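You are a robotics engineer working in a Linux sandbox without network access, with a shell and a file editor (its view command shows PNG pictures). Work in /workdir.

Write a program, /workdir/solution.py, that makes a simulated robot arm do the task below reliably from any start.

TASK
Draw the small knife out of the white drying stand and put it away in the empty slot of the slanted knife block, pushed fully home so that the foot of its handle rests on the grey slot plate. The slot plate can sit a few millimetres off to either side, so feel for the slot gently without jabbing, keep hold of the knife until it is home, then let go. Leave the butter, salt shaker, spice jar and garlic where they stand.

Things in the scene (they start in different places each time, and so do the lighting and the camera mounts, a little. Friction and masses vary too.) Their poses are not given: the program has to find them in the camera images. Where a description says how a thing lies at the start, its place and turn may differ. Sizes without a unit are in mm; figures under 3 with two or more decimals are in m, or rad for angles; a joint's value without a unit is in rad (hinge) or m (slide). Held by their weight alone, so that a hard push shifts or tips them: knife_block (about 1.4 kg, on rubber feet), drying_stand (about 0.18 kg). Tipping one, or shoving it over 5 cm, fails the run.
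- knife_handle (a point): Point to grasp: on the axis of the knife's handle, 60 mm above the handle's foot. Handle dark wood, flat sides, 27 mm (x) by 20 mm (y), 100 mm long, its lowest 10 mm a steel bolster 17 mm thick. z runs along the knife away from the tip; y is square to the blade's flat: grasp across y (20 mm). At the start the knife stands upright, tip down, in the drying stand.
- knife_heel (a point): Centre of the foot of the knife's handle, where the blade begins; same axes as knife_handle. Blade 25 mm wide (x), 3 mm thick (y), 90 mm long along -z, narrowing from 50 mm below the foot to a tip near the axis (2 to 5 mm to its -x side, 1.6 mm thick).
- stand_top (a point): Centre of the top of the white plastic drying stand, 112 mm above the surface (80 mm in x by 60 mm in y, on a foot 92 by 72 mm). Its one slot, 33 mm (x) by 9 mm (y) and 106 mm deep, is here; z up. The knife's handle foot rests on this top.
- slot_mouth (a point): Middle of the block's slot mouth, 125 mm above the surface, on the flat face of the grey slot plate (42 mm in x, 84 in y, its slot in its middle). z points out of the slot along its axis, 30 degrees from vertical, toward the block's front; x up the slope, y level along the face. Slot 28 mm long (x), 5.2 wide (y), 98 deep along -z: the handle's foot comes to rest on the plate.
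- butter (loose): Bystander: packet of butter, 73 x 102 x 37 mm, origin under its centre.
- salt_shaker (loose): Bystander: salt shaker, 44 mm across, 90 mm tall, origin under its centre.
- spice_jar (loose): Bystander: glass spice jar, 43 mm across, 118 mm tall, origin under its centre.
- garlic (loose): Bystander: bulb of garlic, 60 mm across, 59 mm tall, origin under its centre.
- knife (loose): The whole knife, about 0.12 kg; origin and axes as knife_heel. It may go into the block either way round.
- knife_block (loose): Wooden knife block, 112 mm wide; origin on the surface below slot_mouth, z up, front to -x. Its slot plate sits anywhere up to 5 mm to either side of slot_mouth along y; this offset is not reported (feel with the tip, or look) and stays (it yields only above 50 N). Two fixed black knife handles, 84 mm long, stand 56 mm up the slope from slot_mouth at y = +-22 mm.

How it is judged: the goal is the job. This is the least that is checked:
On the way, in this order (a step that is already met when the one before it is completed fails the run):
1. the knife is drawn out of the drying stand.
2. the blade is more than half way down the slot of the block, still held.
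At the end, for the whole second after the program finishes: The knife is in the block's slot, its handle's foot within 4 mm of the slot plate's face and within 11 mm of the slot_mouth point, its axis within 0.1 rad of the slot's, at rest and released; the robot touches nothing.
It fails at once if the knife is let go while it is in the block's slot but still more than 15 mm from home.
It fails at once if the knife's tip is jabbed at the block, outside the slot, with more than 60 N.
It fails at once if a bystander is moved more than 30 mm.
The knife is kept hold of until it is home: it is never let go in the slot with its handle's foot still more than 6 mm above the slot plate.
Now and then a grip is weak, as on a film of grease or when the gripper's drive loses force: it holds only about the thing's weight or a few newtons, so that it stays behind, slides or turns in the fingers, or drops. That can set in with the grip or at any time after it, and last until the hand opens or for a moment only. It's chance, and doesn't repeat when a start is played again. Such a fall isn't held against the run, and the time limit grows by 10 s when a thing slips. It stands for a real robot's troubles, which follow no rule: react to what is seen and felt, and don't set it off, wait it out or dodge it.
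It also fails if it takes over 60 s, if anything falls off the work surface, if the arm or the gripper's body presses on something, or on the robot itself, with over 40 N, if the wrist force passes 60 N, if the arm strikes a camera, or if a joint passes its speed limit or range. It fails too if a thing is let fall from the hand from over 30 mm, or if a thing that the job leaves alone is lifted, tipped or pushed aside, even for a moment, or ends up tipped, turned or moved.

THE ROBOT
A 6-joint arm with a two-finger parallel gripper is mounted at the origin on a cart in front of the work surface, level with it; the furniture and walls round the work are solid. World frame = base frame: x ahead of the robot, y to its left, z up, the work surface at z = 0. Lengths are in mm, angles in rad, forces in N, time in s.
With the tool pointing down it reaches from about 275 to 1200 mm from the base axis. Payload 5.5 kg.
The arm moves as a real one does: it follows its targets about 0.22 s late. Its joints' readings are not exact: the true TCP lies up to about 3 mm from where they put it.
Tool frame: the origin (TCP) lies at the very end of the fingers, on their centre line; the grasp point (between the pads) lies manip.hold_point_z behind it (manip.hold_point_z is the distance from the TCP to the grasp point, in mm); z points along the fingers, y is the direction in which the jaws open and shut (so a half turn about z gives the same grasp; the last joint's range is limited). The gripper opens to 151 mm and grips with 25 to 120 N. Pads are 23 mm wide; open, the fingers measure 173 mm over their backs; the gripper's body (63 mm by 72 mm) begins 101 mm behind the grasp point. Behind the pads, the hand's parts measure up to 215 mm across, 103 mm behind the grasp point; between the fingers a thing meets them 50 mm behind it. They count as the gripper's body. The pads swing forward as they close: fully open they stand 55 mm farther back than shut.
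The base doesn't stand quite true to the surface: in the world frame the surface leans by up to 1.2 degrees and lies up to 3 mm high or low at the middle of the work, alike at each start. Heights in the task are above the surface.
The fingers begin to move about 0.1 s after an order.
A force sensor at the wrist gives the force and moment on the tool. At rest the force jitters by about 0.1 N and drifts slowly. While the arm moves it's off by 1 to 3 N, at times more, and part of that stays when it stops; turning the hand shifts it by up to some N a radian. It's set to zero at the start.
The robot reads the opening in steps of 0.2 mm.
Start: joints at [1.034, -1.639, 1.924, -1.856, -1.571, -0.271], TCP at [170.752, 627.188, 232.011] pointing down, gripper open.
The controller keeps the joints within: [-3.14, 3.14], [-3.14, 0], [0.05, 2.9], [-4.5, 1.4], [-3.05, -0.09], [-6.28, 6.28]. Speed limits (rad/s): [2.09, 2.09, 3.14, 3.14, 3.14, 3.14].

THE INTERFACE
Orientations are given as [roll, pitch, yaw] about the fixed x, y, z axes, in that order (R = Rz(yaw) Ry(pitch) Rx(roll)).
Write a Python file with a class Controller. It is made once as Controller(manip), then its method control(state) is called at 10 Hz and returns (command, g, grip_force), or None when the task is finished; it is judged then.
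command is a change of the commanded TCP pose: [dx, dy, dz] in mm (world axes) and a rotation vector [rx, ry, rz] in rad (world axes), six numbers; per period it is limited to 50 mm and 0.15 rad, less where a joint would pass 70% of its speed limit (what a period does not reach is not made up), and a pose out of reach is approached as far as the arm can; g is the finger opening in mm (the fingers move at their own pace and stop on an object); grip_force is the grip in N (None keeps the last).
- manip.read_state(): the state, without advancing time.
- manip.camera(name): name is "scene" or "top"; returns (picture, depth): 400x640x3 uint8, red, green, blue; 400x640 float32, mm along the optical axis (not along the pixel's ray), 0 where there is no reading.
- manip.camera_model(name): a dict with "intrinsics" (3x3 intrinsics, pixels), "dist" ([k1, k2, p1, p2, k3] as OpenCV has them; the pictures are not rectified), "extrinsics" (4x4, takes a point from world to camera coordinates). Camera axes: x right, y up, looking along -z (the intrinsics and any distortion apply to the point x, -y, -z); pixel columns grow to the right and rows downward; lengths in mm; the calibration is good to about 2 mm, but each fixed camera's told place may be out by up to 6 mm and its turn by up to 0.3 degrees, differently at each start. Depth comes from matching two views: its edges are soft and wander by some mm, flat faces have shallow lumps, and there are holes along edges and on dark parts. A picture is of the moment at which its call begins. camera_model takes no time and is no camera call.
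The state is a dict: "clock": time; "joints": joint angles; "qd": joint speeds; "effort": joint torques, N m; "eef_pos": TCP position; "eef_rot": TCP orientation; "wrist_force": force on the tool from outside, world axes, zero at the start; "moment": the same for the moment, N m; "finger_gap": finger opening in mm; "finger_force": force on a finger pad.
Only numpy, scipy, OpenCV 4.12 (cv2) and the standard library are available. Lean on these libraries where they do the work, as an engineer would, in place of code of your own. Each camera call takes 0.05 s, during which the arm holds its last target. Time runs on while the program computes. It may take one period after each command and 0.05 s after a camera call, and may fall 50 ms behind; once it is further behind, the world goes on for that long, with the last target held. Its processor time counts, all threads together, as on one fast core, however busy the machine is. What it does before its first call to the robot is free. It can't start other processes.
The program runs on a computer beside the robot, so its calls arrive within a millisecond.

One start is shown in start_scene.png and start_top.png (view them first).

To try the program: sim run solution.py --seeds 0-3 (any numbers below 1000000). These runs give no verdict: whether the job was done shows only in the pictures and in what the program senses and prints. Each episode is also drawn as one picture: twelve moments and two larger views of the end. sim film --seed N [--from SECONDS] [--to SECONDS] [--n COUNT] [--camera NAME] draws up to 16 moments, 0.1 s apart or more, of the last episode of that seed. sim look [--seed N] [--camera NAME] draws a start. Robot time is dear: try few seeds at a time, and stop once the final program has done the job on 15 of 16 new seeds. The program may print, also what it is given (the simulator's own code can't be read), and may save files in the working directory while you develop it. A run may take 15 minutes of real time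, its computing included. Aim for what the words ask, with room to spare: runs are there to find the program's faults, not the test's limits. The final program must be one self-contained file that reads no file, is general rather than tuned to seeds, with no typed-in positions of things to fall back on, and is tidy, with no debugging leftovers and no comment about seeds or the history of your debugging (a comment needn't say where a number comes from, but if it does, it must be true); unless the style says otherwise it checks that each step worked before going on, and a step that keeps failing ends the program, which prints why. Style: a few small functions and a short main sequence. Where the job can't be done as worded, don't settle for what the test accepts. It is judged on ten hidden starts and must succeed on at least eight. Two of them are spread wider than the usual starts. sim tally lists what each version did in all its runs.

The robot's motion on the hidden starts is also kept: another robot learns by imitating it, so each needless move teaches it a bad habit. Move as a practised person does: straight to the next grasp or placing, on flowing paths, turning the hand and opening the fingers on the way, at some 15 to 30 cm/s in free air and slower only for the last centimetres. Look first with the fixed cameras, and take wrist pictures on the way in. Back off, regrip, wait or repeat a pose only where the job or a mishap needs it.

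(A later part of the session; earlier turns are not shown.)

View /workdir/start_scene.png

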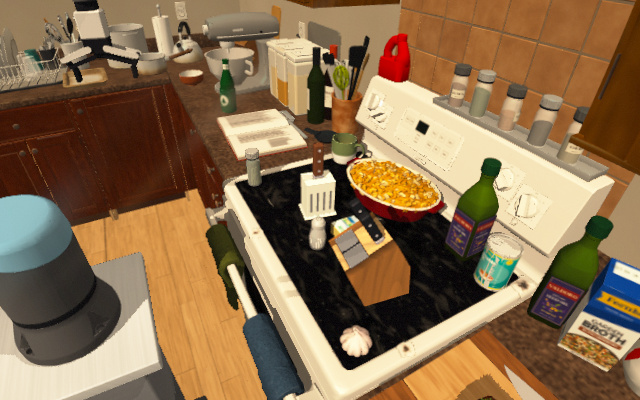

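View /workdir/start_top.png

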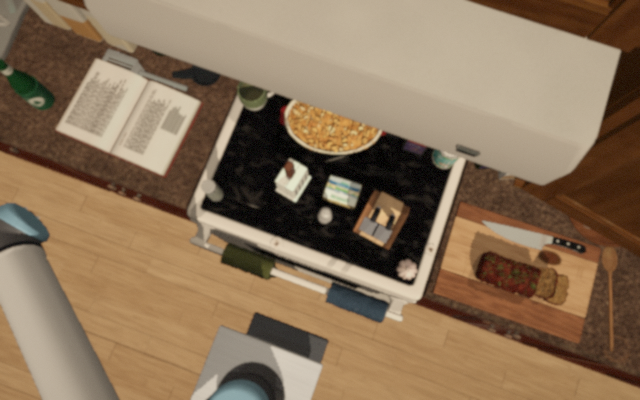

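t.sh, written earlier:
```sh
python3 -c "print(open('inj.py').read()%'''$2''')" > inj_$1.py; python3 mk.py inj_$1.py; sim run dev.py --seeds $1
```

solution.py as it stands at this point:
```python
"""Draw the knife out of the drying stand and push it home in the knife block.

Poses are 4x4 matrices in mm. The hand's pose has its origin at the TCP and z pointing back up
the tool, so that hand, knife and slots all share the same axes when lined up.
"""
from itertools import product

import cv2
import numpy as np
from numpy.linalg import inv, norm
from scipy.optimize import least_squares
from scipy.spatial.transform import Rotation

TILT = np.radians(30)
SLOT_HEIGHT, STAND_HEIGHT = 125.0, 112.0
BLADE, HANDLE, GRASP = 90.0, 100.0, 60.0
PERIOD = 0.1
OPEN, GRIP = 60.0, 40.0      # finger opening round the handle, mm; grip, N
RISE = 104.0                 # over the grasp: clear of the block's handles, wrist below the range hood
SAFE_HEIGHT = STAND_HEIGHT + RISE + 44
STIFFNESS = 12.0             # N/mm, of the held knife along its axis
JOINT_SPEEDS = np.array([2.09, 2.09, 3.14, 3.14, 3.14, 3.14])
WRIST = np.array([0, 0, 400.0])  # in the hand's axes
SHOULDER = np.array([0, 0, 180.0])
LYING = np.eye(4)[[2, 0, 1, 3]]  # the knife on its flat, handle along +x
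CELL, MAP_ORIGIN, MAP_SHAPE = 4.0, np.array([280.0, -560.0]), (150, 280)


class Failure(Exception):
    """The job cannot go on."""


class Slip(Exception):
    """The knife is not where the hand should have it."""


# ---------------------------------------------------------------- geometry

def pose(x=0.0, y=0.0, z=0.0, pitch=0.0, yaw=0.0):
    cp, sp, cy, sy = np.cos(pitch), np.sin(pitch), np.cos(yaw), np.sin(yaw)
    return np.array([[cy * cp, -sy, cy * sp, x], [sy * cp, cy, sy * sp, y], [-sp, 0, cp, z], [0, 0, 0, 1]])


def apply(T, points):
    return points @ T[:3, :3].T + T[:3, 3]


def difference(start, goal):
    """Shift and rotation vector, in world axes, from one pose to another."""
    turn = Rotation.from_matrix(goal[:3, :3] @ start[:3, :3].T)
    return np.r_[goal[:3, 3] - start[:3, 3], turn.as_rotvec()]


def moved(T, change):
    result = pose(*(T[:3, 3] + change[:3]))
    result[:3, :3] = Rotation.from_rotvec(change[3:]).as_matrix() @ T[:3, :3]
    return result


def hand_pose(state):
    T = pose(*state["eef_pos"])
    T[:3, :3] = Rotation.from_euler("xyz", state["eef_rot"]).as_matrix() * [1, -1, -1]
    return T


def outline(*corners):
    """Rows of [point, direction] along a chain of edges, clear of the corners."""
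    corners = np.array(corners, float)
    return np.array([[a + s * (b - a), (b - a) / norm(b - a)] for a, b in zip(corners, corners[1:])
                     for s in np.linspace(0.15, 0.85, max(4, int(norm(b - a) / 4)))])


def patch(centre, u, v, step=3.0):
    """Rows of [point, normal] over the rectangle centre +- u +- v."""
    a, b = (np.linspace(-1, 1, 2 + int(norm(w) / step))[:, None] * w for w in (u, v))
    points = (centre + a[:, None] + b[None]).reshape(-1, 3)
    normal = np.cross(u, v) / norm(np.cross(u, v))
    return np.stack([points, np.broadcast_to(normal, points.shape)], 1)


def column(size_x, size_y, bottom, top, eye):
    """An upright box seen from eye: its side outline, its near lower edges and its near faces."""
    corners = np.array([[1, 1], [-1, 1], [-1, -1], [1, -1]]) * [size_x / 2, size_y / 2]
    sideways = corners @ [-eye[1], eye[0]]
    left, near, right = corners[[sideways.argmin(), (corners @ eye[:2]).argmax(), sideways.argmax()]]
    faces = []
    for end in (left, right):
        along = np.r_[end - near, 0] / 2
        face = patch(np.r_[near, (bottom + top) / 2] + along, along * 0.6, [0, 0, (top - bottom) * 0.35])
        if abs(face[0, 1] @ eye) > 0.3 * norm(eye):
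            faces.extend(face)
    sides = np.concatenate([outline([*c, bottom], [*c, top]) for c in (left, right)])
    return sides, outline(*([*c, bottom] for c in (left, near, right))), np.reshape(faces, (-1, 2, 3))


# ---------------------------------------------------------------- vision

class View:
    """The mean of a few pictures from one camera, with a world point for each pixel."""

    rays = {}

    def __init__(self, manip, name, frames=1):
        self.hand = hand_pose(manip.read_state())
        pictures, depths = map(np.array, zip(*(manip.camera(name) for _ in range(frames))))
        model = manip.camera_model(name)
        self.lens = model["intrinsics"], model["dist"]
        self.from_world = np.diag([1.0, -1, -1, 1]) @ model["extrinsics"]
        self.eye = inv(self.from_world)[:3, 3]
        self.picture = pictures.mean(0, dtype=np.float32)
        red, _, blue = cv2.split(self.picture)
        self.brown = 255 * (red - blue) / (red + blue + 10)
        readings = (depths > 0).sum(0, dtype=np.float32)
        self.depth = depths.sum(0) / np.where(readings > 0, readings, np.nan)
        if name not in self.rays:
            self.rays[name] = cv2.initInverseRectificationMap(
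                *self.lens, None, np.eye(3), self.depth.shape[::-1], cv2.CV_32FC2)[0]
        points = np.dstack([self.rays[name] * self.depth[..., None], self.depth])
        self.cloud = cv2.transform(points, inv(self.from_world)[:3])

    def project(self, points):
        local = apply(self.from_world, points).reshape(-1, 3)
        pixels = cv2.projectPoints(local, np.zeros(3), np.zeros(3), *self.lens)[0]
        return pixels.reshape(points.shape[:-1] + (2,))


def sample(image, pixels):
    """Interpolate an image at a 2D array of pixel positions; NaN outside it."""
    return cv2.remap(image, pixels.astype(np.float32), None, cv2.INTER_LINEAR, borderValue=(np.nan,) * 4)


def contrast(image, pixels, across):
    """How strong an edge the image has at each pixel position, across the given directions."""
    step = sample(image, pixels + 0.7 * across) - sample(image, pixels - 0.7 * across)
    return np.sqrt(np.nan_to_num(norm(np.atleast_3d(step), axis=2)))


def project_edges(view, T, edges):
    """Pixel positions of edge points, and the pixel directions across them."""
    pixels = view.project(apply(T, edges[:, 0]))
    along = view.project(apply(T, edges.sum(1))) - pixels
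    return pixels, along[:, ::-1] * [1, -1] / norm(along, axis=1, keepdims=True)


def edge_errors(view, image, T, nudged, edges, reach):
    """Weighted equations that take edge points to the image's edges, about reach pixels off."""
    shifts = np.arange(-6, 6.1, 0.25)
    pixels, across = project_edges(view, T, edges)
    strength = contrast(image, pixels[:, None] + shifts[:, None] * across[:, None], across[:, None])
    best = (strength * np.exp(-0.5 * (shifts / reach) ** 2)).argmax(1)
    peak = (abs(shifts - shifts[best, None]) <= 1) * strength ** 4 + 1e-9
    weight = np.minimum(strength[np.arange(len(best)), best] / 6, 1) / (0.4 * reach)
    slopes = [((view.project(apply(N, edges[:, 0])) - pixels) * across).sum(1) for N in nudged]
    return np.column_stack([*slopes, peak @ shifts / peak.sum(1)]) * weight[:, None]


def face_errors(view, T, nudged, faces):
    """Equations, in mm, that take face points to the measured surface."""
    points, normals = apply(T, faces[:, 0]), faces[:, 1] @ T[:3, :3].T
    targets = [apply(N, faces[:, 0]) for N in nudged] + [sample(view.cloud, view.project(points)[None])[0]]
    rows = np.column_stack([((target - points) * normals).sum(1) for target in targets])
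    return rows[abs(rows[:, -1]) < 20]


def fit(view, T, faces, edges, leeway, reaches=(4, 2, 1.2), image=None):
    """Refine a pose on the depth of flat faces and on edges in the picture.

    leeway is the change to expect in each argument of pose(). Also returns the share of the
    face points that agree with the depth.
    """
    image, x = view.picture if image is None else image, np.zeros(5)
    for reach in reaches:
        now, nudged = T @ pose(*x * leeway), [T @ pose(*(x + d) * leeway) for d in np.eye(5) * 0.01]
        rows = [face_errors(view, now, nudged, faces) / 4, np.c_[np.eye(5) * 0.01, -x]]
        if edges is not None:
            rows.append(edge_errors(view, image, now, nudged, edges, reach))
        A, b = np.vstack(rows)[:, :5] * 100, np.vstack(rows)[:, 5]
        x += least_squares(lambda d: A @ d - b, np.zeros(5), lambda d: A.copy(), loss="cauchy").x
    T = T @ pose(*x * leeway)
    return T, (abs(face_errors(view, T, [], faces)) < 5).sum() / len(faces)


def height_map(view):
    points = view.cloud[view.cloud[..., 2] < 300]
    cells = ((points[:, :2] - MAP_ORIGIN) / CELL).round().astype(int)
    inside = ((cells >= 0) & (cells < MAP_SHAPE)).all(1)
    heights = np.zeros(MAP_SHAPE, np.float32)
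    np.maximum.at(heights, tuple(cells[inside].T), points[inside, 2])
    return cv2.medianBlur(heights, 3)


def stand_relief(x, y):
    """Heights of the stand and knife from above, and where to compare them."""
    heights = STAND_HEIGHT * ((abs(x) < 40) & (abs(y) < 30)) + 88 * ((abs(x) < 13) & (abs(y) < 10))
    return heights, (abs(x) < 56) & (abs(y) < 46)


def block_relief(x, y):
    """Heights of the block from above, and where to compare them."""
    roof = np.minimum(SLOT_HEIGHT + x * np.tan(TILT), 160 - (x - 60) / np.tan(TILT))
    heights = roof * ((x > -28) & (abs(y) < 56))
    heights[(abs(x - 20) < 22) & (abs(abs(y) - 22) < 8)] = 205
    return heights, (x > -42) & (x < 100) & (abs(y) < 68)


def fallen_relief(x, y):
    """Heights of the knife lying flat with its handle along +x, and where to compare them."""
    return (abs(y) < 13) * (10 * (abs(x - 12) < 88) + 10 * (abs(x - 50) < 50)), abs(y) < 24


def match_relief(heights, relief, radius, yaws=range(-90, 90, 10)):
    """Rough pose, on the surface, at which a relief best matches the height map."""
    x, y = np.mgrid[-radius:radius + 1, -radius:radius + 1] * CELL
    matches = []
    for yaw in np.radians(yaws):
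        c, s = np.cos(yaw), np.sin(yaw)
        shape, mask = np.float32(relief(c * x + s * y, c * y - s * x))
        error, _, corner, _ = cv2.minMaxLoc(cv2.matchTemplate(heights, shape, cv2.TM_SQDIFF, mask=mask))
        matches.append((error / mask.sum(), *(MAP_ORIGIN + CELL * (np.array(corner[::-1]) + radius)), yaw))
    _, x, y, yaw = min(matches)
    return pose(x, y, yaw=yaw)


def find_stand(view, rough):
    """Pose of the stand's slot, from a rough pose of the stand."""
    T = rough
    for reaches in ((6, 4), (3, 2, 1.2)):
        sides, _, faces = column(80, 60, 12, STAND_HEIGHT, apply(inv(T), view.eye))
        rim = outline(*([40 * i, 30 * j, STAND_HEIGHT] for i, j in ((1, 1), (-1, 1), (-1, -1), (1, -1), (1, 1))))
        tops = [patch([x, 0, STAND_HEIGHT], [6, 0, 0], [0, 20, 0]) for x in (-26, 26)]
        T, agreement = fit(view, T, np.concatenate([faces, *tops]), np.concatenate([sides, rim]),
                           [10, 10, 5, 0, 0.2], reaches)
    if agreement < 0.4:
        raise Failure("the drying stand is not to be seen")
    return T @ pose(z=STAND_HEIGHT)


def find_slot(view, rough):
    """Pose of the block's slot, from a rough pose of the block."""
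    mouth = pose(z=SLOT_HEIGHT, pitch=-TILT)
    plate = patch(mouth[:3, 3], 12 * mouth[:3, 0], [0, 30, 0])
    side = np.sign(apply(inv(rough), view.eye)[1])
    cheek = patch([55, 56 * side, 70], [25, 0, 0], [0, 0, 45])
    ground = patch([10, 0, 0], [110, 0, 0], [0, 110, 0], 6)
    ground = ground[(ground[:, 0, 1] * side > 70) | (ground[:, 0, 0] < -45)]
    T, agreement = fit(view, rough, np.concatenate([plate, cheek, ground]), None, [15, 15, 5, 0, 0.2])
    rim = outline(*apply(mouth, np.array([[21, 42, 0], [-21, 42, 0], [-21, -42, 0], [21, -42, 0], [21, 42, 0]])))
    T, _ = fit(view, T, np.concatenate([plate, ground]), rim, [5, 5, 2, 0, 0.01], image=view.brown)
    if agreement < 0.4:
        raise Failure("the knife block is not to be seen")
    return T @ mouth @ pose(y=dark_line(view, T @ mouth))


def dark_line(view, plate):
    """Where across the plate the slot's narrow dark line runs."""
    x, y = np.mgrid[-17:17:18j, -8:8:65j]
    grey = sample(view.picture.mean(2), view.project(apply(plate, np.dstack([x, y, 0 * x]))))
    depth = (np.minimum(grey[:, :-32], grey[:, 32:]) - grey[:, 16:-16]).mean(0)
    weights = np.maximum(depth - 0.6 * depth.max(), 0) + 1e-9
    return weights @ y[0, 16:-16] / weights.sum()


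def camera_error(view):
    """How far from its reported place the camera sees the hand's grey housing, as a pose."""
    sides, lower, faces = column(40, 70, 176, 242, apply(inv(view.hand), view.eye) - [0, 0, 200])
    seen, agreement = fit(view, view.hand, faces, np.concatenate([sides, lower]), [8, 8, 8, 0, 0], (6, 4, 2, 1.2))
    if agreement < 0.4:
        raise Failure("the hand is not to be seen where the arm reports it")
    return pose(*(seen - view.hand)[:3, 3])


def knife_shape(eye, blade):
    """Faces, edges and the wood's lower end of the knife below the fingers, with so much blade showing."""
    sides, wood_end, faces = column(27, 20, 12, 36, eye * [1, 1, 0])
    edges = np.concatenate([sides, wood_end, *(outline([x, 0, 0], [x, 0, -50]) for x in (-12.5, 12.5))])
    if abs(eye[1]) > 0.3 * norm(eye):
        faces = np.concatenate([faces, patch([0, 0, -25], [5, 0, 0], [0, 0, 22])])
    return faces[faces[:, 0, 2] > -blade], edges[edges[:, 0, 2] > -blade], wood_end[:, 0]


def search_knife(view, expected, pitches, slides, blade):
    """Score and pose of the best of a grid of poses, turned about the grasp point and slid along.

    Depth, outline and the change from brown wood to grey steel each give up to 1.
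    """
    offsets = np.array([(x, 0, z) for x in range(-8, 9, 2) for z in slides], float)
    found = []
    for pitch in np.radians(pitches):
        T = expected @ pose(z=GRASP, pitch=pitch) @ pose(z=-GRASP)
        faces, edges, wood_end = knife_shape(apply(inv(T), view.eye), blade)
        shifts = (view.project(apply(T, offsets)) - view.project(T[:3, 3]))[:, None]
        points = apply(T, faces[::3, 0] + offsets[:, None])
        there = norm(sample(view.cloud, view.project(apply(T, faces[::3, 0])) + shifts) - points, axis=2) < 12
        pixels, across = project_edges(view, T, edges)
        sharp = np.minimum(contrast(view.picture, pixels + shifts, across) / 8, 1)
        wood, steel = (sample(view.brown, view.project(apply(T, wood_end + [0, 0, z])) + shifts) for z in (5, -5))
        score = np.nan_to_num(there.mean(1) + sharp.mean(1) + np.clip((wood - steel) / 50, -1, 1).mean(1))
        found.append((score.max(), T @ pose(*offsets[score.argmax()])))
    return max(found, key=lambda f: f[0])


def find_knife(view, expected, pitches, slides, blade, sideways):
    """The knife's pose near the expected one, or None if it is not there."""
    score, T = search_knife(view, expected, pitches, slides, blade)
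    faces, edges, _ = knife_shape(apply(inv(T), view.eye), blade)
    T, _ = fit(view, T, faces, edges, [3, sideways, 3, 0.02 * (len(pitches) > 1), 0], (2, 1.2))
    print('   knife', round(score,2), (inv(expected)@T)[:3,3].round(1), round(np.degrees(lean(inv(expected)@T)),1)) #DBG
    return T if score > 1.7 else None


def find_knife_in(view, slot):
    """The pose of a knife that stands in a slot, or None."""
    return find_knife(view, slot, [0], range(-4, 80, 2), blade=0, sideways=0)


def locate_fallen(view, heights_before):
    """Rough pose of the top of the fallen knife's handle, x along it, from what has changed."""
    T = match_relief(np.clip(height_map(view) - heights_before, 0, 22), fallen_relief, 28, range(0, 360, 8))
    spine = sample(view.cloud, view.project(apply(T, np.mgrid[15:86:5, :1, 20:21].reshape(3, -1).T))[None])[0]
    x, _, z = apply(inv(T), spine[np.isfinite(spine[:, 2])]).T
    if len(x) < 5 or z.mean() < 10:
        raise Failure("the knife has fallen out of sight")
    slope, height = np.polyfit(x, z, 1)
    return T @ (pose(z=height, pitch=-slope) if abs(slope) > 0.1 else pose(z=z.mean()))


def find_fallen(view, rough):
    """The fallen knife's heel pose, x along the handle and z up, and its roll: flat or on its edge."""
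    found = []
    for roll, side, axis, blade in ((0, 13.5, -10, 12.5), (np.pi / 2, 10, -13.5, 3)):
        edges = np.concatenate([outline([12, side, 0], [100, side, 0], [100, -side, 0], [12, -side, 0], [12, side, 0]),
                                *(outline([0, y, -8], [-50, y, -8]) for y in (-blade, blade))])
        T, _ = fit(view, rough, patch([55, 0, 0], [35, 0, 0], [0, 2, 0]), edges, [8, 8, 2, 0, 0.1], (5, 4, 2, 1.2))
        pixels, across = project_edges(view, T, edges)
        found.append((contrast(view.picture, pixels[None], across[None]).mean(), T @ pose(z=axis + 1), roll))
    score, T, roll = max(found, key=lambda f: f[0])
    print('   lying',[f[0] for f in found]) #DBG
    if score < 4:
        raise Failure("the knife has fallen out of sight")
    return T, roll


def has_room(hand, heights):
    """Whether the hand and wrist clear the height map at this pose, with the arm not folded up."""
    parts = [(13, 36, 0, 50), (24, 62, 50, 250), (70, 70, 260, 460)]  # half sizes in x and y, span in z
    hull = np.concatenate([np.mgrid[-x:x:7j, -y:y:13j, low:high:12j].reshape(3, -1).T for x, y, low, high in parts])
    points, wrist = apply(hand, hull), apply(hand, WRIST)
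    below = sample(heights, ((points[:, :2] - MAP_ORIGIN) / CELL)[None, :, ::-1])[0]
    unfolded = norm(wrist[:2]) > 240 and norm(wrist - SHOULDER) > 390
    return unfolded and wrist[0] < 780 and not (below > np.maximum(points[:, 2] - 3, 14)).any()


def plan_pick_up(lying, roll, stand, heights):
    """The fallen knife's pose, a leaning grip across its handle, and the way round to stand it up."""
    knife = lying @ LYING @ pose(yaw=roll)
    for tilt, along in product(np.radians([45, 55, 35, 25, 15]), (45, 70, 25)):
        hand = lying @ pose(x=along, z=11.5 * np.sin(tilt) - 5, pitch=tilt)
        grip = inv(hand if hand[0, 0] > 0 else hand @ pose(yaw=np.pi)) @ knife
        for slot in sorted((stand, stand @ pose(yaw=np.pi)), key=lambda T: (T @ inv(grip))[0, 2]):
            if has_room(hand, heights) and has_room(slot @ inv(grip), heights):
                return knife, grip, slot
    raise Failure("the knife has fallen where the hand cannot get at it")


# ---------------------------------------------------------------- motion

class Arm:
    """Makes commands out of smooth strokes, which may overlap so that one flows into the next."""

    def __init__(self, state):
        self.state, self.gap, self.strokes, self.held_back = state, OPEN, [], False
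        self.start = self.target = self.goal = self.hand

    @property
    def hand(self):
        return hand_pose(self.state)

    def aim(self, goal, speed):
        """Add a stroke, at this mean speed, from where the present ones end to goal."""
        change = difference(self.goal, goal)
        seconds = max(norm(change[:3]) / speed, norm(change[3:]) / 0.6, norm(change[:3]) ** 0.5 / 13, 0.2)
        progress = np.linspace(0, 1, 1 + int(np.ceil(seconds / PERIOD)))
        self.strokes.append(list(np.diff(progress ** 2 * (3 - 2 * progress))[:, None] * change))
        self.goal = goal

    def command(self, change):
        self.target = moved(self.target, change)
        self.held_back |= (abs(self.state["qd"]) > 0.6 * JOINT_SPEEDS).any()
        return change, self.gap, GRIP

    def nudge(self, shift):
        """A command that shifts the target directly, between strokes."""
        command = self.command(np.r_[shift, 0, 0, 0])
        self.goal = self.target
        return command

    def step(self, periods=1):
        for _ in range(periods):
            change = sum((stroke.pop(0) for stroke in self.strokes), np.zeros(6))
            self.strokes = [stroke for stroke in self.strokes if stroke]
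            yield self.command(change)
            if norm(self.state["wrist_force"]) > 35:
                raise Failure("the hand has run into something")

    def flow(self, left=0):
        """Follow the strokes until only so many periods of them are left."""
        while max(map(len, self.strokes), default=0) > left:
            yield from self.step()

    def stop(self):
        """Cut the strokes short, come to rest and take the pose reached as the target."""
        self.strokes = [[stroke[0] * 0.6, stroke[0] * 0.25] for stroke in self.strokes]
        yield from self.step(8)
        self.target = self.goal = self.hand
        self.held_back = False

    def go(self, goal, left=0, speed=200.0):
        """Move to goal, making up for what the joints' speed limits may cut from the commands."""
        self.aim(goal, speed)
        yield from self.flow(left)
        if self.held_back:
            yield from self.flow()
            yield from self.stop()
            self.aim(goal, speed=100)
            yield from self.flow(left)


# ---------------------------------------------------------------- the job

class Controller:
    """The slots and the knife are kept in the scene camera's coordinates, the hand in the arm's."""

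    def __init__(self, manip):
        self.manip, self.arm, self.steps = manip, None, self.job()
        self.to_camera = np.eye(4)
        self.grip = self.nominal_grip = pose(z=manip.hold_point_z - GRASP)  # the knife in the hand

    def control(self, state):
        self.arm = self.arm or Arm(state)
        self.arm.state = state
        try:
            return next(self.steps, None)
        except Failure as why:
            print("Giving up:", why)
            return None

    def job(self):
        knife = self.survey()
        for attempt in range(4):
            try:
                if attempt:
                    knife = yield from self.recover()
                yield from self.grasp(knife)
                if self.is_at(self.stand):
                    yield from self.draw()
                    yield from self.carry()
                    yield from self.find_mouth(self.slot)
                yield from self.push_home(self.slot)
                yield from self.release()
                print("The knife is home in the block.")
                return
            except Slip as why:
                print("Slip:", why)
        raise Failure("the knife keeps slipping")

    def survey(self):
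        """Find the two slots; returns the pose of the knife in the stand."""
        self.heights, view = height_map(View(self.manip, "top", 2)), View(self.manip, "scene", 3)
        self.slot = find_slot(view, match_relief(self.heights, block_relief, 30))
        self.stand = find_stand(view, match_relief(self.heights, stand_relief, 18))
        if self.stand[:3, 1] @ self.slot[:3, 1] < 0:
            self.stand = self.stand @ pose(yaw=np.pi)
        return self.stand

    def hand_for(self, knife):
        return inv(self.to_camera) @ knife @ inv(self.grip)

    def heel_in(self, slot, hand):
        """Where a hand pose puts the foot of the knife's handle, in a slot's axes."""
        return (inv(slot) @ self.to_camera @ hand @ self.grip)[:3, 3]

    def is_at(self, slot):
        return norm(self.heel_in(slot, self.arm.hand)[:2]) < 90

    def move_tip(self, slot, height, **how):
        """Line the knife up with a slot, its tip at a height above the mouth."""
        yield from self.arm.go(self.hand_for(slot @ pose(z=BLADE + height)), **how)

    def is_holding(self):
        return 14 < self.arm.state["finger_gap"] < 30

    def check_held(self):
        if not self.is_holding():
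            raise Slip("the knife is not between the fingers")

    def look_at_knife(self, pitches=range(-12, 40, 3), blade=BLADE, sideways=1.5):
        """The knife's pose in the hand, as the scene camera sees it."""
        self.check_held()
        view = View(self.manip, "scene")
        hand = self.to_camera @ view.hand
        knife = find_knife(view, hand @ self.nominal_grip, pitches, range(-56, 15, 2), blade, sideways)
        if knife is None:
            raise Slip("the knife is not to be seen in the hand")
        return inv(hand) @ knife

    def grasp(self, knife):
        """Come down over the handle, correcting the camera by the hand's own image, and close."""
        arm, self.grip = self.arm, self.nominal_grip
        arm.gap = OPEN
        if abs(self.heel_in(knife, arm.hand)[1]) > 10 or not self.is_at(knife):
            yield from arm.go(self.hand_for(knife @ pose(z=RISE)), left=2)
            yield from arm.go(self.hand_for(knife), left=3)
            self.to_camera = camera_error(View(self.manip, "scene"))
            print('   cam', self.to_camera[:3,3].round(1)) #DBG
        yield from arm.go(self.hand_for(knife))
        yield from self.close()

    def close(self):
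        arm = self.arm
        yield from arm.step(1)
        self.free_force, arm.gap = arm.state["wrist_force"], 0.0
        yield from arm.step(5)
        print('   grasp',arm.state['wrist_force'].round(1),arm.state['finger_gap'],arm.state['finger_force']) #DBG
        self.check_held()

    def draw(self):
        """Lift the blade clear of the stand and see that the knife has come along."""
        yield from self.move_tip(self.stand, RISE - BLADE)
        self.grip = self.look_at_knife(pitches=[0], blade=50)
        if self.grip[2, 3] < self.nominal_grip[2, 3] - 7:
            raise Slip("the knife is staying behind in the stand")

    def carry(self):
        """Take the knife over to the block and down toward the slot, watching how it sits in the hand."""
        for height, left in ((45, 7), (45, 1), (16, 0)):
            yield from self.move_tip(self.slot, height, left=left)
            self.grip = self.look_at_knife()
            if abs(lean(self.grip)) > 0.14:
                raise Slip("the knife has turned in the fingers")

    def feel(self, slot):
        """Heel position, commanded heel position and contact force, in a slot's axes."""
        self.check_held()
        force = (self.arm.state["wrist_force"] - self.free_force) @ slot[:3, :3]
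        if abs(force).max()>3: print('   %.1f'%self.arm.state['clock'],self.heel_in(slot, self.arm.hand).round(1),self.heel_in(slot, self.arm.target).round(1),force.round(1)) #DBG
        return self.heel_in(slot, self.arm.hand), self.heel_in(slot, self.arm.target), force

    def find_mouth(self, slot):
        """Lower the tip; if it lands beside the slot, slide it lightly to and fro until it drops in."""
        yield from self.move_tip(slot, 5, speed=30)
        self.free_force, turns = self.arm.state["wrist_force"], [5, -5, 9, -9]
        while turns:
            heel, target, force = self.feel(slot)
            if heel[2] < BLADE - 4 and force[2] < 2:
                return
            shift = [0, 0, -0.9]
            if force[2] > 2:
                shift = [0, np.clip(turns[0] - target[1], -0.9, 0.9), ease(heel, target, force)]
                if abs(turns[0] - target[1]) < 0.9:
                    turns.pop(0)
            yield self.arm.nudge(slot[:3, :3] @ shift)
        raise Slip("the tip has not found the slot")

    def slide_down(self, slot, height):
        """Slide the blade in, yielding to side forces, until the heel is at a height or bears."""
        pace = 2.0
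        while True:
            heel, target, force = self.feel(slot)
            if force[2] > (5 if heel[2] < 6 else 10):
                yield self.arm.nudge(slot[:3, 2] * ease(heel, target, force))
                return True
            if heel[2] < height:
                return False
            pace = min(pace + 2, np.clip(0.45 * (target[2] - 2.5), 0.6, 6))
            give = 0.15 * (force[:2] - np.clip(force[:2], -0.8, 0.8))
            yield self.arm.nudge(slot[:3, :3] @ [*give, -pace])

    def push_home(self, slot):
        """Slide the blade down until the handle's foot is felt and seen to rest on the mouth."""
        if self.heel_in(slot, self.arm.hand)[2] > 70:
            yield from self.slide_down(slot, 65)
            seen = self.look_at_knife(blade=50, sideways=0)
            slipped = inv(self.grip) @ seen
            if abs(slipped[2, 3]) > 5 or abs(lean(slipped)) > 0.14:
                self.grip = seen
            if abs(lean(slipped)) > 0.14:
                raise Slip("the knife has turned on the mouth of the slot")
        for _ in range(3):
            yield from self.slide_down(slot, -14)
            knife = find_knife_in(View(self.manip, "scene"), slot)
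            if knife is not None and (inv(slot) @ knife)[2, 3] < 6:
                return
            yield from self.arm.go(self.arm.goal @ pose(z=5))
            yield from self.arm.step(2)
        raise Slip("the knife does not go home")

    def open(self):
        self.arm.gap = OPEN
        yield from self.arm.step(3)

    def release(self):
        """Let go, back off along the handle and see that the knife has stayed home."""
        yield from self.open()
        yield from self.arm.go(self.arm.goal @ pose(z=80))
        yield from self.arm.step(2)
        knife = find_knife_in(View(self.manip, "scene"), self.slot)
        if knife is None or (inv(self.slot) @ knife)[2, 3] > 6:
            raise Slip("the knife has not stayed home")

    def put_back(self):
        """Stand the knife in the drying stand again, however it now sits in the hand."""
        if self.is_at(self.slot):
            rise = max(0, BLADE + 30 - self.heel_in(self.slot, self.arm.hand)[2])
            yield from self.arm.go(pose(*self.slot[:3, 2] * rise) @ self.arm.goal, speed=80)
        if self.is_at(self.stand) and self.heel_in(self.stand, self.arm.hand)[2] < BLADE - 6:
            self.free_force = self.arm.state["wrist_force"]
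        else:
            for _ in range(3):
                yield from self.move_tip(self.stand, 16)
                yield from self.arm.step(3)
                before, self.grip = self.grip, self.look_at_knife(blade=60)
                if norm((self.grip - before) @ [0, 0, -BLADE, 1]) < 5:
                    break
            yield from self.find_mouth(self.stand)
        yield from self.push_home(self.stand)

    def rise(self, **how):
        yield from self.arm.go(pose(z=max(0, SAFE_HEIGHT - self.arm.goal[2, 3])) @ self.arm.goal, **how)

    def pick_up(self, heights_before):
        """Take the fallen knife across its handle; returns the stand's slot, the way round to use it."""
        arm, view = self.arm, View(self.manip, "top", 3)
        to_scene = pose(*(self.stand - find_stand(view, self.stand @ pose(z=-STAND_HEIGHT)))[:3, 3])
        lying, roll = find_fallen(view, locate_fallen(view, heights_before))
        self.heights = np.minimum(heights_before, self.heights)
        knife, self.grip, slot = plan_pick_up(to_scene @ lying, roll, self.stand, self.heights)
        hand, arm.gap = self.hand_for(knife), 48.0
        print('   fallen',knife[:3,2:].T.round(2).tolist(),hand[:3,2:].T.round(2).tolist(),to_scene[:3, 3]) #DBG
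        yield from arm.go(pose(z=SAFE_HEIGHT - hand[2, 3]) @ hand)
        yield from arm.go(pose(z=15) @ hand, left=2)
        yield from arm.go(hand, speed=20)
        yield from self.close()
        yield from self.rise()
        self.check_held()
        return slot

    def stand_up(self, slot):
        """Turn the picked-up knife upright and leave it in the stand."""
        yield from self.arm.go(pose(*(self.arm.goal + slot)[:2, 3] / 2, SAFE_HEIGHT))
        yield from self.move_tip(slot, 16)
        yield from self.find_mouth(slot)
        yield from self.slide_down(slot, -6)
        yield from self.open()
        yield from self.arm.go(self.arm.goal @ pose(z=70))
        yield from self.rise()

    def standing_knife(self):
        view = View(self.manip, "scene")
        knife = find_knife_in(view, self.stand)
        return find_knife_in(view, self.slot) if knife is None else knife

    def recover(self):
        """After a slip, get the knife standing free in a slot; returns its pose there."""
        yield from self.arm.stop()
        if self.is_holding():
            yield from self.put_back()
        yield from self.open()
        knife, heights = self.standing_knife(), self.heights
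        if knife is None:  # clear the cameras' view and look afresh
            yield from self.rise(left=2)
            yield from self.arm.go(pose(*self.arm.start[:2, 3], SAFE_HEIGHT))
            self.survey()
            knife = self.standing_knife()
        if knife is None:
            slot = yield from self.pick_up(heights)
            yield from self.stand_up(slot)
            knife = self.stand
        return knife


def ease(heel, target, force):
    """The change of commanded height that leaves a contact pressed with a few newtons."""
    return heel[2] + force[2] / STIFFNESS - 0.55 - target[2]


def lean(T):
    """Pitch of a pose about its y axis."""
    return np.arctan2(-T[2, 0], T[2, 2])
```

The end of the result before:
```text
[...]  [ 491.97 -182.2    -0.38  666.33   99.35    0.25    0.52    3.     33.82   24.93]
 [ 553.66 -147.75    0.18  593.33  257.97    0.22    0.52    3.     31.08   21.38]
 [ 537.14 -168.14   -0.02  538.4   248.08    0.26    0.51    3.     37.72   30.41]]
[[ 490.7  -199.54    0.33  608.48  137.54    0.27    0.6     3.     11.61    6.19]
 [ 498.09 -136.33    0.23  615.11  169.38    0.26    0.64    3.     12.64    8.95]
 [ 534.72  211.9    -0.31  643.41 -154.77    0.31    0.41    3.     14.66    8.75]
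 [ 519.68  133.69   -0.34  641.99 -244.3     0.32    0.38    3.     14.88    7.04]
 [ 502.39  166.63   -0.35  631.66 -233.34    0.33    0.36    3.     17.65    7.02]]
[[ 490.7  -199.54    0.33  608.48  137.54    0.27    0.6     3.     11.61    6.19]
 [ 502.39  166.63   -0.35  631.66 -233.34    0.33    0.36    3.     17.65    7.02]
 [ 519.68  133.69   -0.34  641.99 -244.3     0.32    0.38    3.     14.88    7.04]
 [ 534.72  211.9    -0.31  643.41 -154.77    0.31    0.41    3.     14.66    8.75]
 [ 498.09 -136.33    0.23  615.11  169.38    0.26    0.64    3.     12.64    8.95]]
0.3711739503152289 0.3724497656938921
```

```bash
cd /workdir; python3 - <<'E'
s=open('solution.py').read()
def rep(a,b):
    global s
    assert s.count(a)==1,(a,s.count(a)); s=s.replace(a,b)
rep('''        for height, left in ((45, 7), (45, 1), (16, 0)):
            yield from self.move_tip(self.slot, height, left=left)
''','''        behind = max(0, (inv(self.slot) @ self.stand)[0, 3] - 80)
        ahead = self.slot @ pose(x=-0.16 * behind)  # keeps the blade in front of the block's other knives
        for slot, height, left in ((ahead, 45, 7), (ahead, 45, 1), (self.slot, 16, 0)):
            yield from self.move_tip(slot, height, left=left, speed=175)
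''')
rep("BLADE + 30 - self","BLADE + 45 - self")
rep("range(-8, 9, 2) for z","range(-10, 11, 2) for z")
rep('''def camera_error(view):
    """How far from its reported place the camera sees the hand's grey housing, as a pose."""''','''def camera_error(view, known):
    """How far from its reported place the camera sees the hand's grey housing; known if it is hidden."""''')
rep('''    if agreement < 0.4:
        raise Failure("the hand is not to be seen where the arm reports it")
    return pose(*(seen - view.hand)[:3, 3])''','''    return pose(*(seen - view.hand)[:3, 3]) if agreement > 0.4 else known''')
rep('camera_error(View(self.manip, "scene"))','camera_error(View(self.manip, "scene"), self.to_camera)')
rep('''            yield from self.slide_down(slot, -14)
            knife = find_knife_in(View(self.manip, "scene"), slot)
            if knife is not None and (inv(slot) @ knife)[2, 3] < 6:
                return
''','''            bears = yield from self.slide_down(slot, -14)
            felt = bears and abs(self.heel_in(slot, self.arm.hand)[2]) < 6
            knife = find_knife_in(View(self.manip, "scene"), slot)
            if felt if knife is None else is_home(knife, slot):
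                return
''')
rep("if knife is None or (inv(self.slot) @ knife)[2, 3] > 6:","if knife is None or not is_home(knife, self.slot):")
rep("def locate_fallen(",'''def is_home(knife, slot):
    """Whether the handle's foot is on the slot's mouth, as far as the camera can tell."""
    return (inv(slot) @ knife)[2, 3] < 6


def locate_fallen(''')
rep("until the heel is at a height or bears.","until the heel is at a height; True if it bears first.")
open('solution.py','w').write(s)
E
bash t.sh 14 "'carry',0.4,21,0.7";  bash t.sh 15 "'carry',0.5,21,0.7"; bash t.sh 16 "'find_mouth',0.3,19.96,99"
```

```text
seed 14: stopped at 23.19 s: the arm or the gripper's body pressed on something with over 40 N (arm wrist2 on wall_cab_right_c0) (23.19 s, 0.66 s of it while the program computed)
  peaks (forces smoothed over 0.04 s; joint_speed as a share of its limit): {'wrist_N': 12.33, 'joint_speed': 0.37}
  printed:
    /workdir/data/r50210
       late 0.63 at 0.63
       cam [-5.8  4.2  3.4]
       grasp [-1.9  1.5  8.1] 18.816 40.4740047454834
       knife 2.54 [ 1.9 -0.3 -1.7] 0.0
       knife 1.38 [22.   0.1 -3.2] -11.5
    Slip: the knife is not to be seen in the hand
      @7.7 ['recover', 'stop'] [567.  19. 265.]
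       late 0.20 at 7.93
      inj end 7.9333
      @8.6 ['recover', 'open'] [523.  78. 270.]
       knife 1.5 [ 2.7 -0.  68.4] -0.0
       knife 1.18 [-6.9 -0.  39.9] -0.0
      @8.9 ['recover', 'go'] [523.  78. 270.]
       knife 1.51 [ 2.9 -0.  68.8] -0.0
       knife 1.18 [-6.7 -0.  39.8] -0.0
       lying [np.float32(8.90522), np.float32(7.488278)]
       fallen [[-0.98, 0.18, 0.0], [509.69, -14.75, 13.63]] [[-0.25, 0.05, 0.97], [471.16, -11.01, 8.24]] [-0.38206733 -2.29894634  3.3032952 ]
      @12.3 ['recover', 'pick_up'] [177. 618. 260.]
       late 0.88 at 13.16
       grasp [-2.6  1.4  9. ] 24.576 40.7781457901001
      @20.4 ['recover', 'stand_up'] [472. -11. 237.]
seed 14 drawn, picture: /workdir/pics/film_32_14.png
1 run
seed 15: stopped at 24.18 s: the arm or the gripper's body pressed on something with over 40 N (arm wrist2 on wall_cab_left_c6) (24.18 s, 0.67 s of it while the program computed)
  peaks (forces smoothed over 0.04 s; joint_speed as a share of its limit): {'wrist_N': 7.02, 'joint_speed': 0.48}
  printed:
    /workdir/data/r49863
       late 0.63 at 0.63
       cam [-4.8 -5.7  3.3]
       grasp [-1.2 -0.4  6.9] 18.816 40.40503978729248
       knife 2.49 [ 0.2 -0.9 -1.8] 0.0
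       knife 2.3 [ -2.2  -0.2 -20.3] 1.8
       late 0.21 at 7.34
      inj end 7.6417
    Slip: the knife is not between the fingers
      @7.8 ['recover', 'stop'] [493. -83. 288.]
      @8.6 ['recover', 'open'] [ 469. -103.  292.]
       knife 1.36 [-0.  0. 58.] -0.0
       knife 1.11 [ 8.2  0.  37.8] -0.0
      @8.9 ['recover', 'go'] [ 469. -103.  292.]
       knife 1.44 [ 2.3  0.  58.3] -0.0
       knife 1.11 [ 8.6  0.  38. ] -0.0
       lying [np.float32(8.748617), np.float32(7.184773)]
       fallen [[-1.0, 0.08, 0.0], [488.05, -45.08, 15.24]] [[-0.26, 0.02, 0.97], [447.96, -35.78, 9.9]] [ 1.25090533 -8.9667996   0.69360475]
      @13.0 ['recover', 'pick_up'] [174. 619. 260.]
       late 0.88 at 13.87
       grasp [-1.2  0.3  6.5] 24.384 41.10455811023712
      @21.1 ['recover', 'stand_up'] [449. -36. 237.]
seed 15 drawn, picture: /workdir/pics/film_33_15.png
1 run
seed 16: ran (36.86 s, 0.71 s of it while the program computed)
  peaks (forces smoothed over 0.04 s; joint_speed as a share of its limit): {'wrist_N': 18.83, 'joint_speed': 0.4}
  printed:
    /workdir/data/r49504
       late 0.65 at 0.65
       cam [-1.7  0.4 -0.8]
       grasp [-1.3  0.6  6.2] 18.816 40.56561827659607
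       knife 2.6 [ 1.  -1.4 -1.4] -0.0
       knife 2.43 [ 3.5 -4.2 -1.3] -0.3
       late 0.20 at 9.95
       knife 2.84 [ 3.8 -1.4 -4. ] -0.7
       late 0.20 at 10.65
       knife 2.91 [ 3.9 -0.4 -4.8] -0.6
       late 0.20 at 11.15
       knife 2.66 [-30.7  -0.    0.6] 25.0
    Slip: the knife has turned on the mouth of the slot
      @13.3 ['recover', 'stop'] [506. 206. 218.]
       late 0.21 at 13.56
      @14.3 ['recover', 'put_back'] [512. 206. 207.]
       knife 2.64 [-36.   -1.1   2.8] 32.7
       knife 2.57 [-35.6  -0.9   2.4] 32.8
       knife 2.58 [-35.8  -0.    0.7] 33.2
       23.1 [ 0.2 -0.1 -0.8] [ 0.  -0.  -2.3] [0.2 0.5 3.9]
       23.2 [ 0.4 -0.3 -1. ] [ 0.  -0.  -2.9] [0.7 1.2 7.5]
       knife 2.77 [-1.1 -0.   0.6] -0.0
      @23.3 ['recover', 'open'] [ 634. -244.  163.]
      inj end 23.3083
       knife 2.72 [-0.8  0.   1.6] -0.0
       grasp [0.1 0.  1.9] 18.816 39.961915612220764
       knife 2.36 [ 1.1 -0.7 -3.7] -0.0
       knife 2.58 [ 2.3 -3.2 -3. ] -0.7
       late 0.20 at 28.46
       knife 2.74 [ 2.7 -2.3 -4.7] -0.5
       late 0.20 at 29.16
       knife 2.7 [ 3.  -2.6 -4.7] -0.7
       late 0.20 at 29.76
       knife 2.49 [ 2.7  0.  -5.6] 0.4
       late 0.20 at 32.16
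       34.2 [ 0.1 -0.  -1.6] [-0.  -0.  -2.9] [-2.  -0.8  7.9]
       knife 2.66 [-0.1  0.   0.3] 0.0
       knife 2.87 [-4.3  0.   0.8] 0.0
    The knife is home in the block.
seed 16 drawn, picture: /workdir/pics/film_34_16.png
1 run
```

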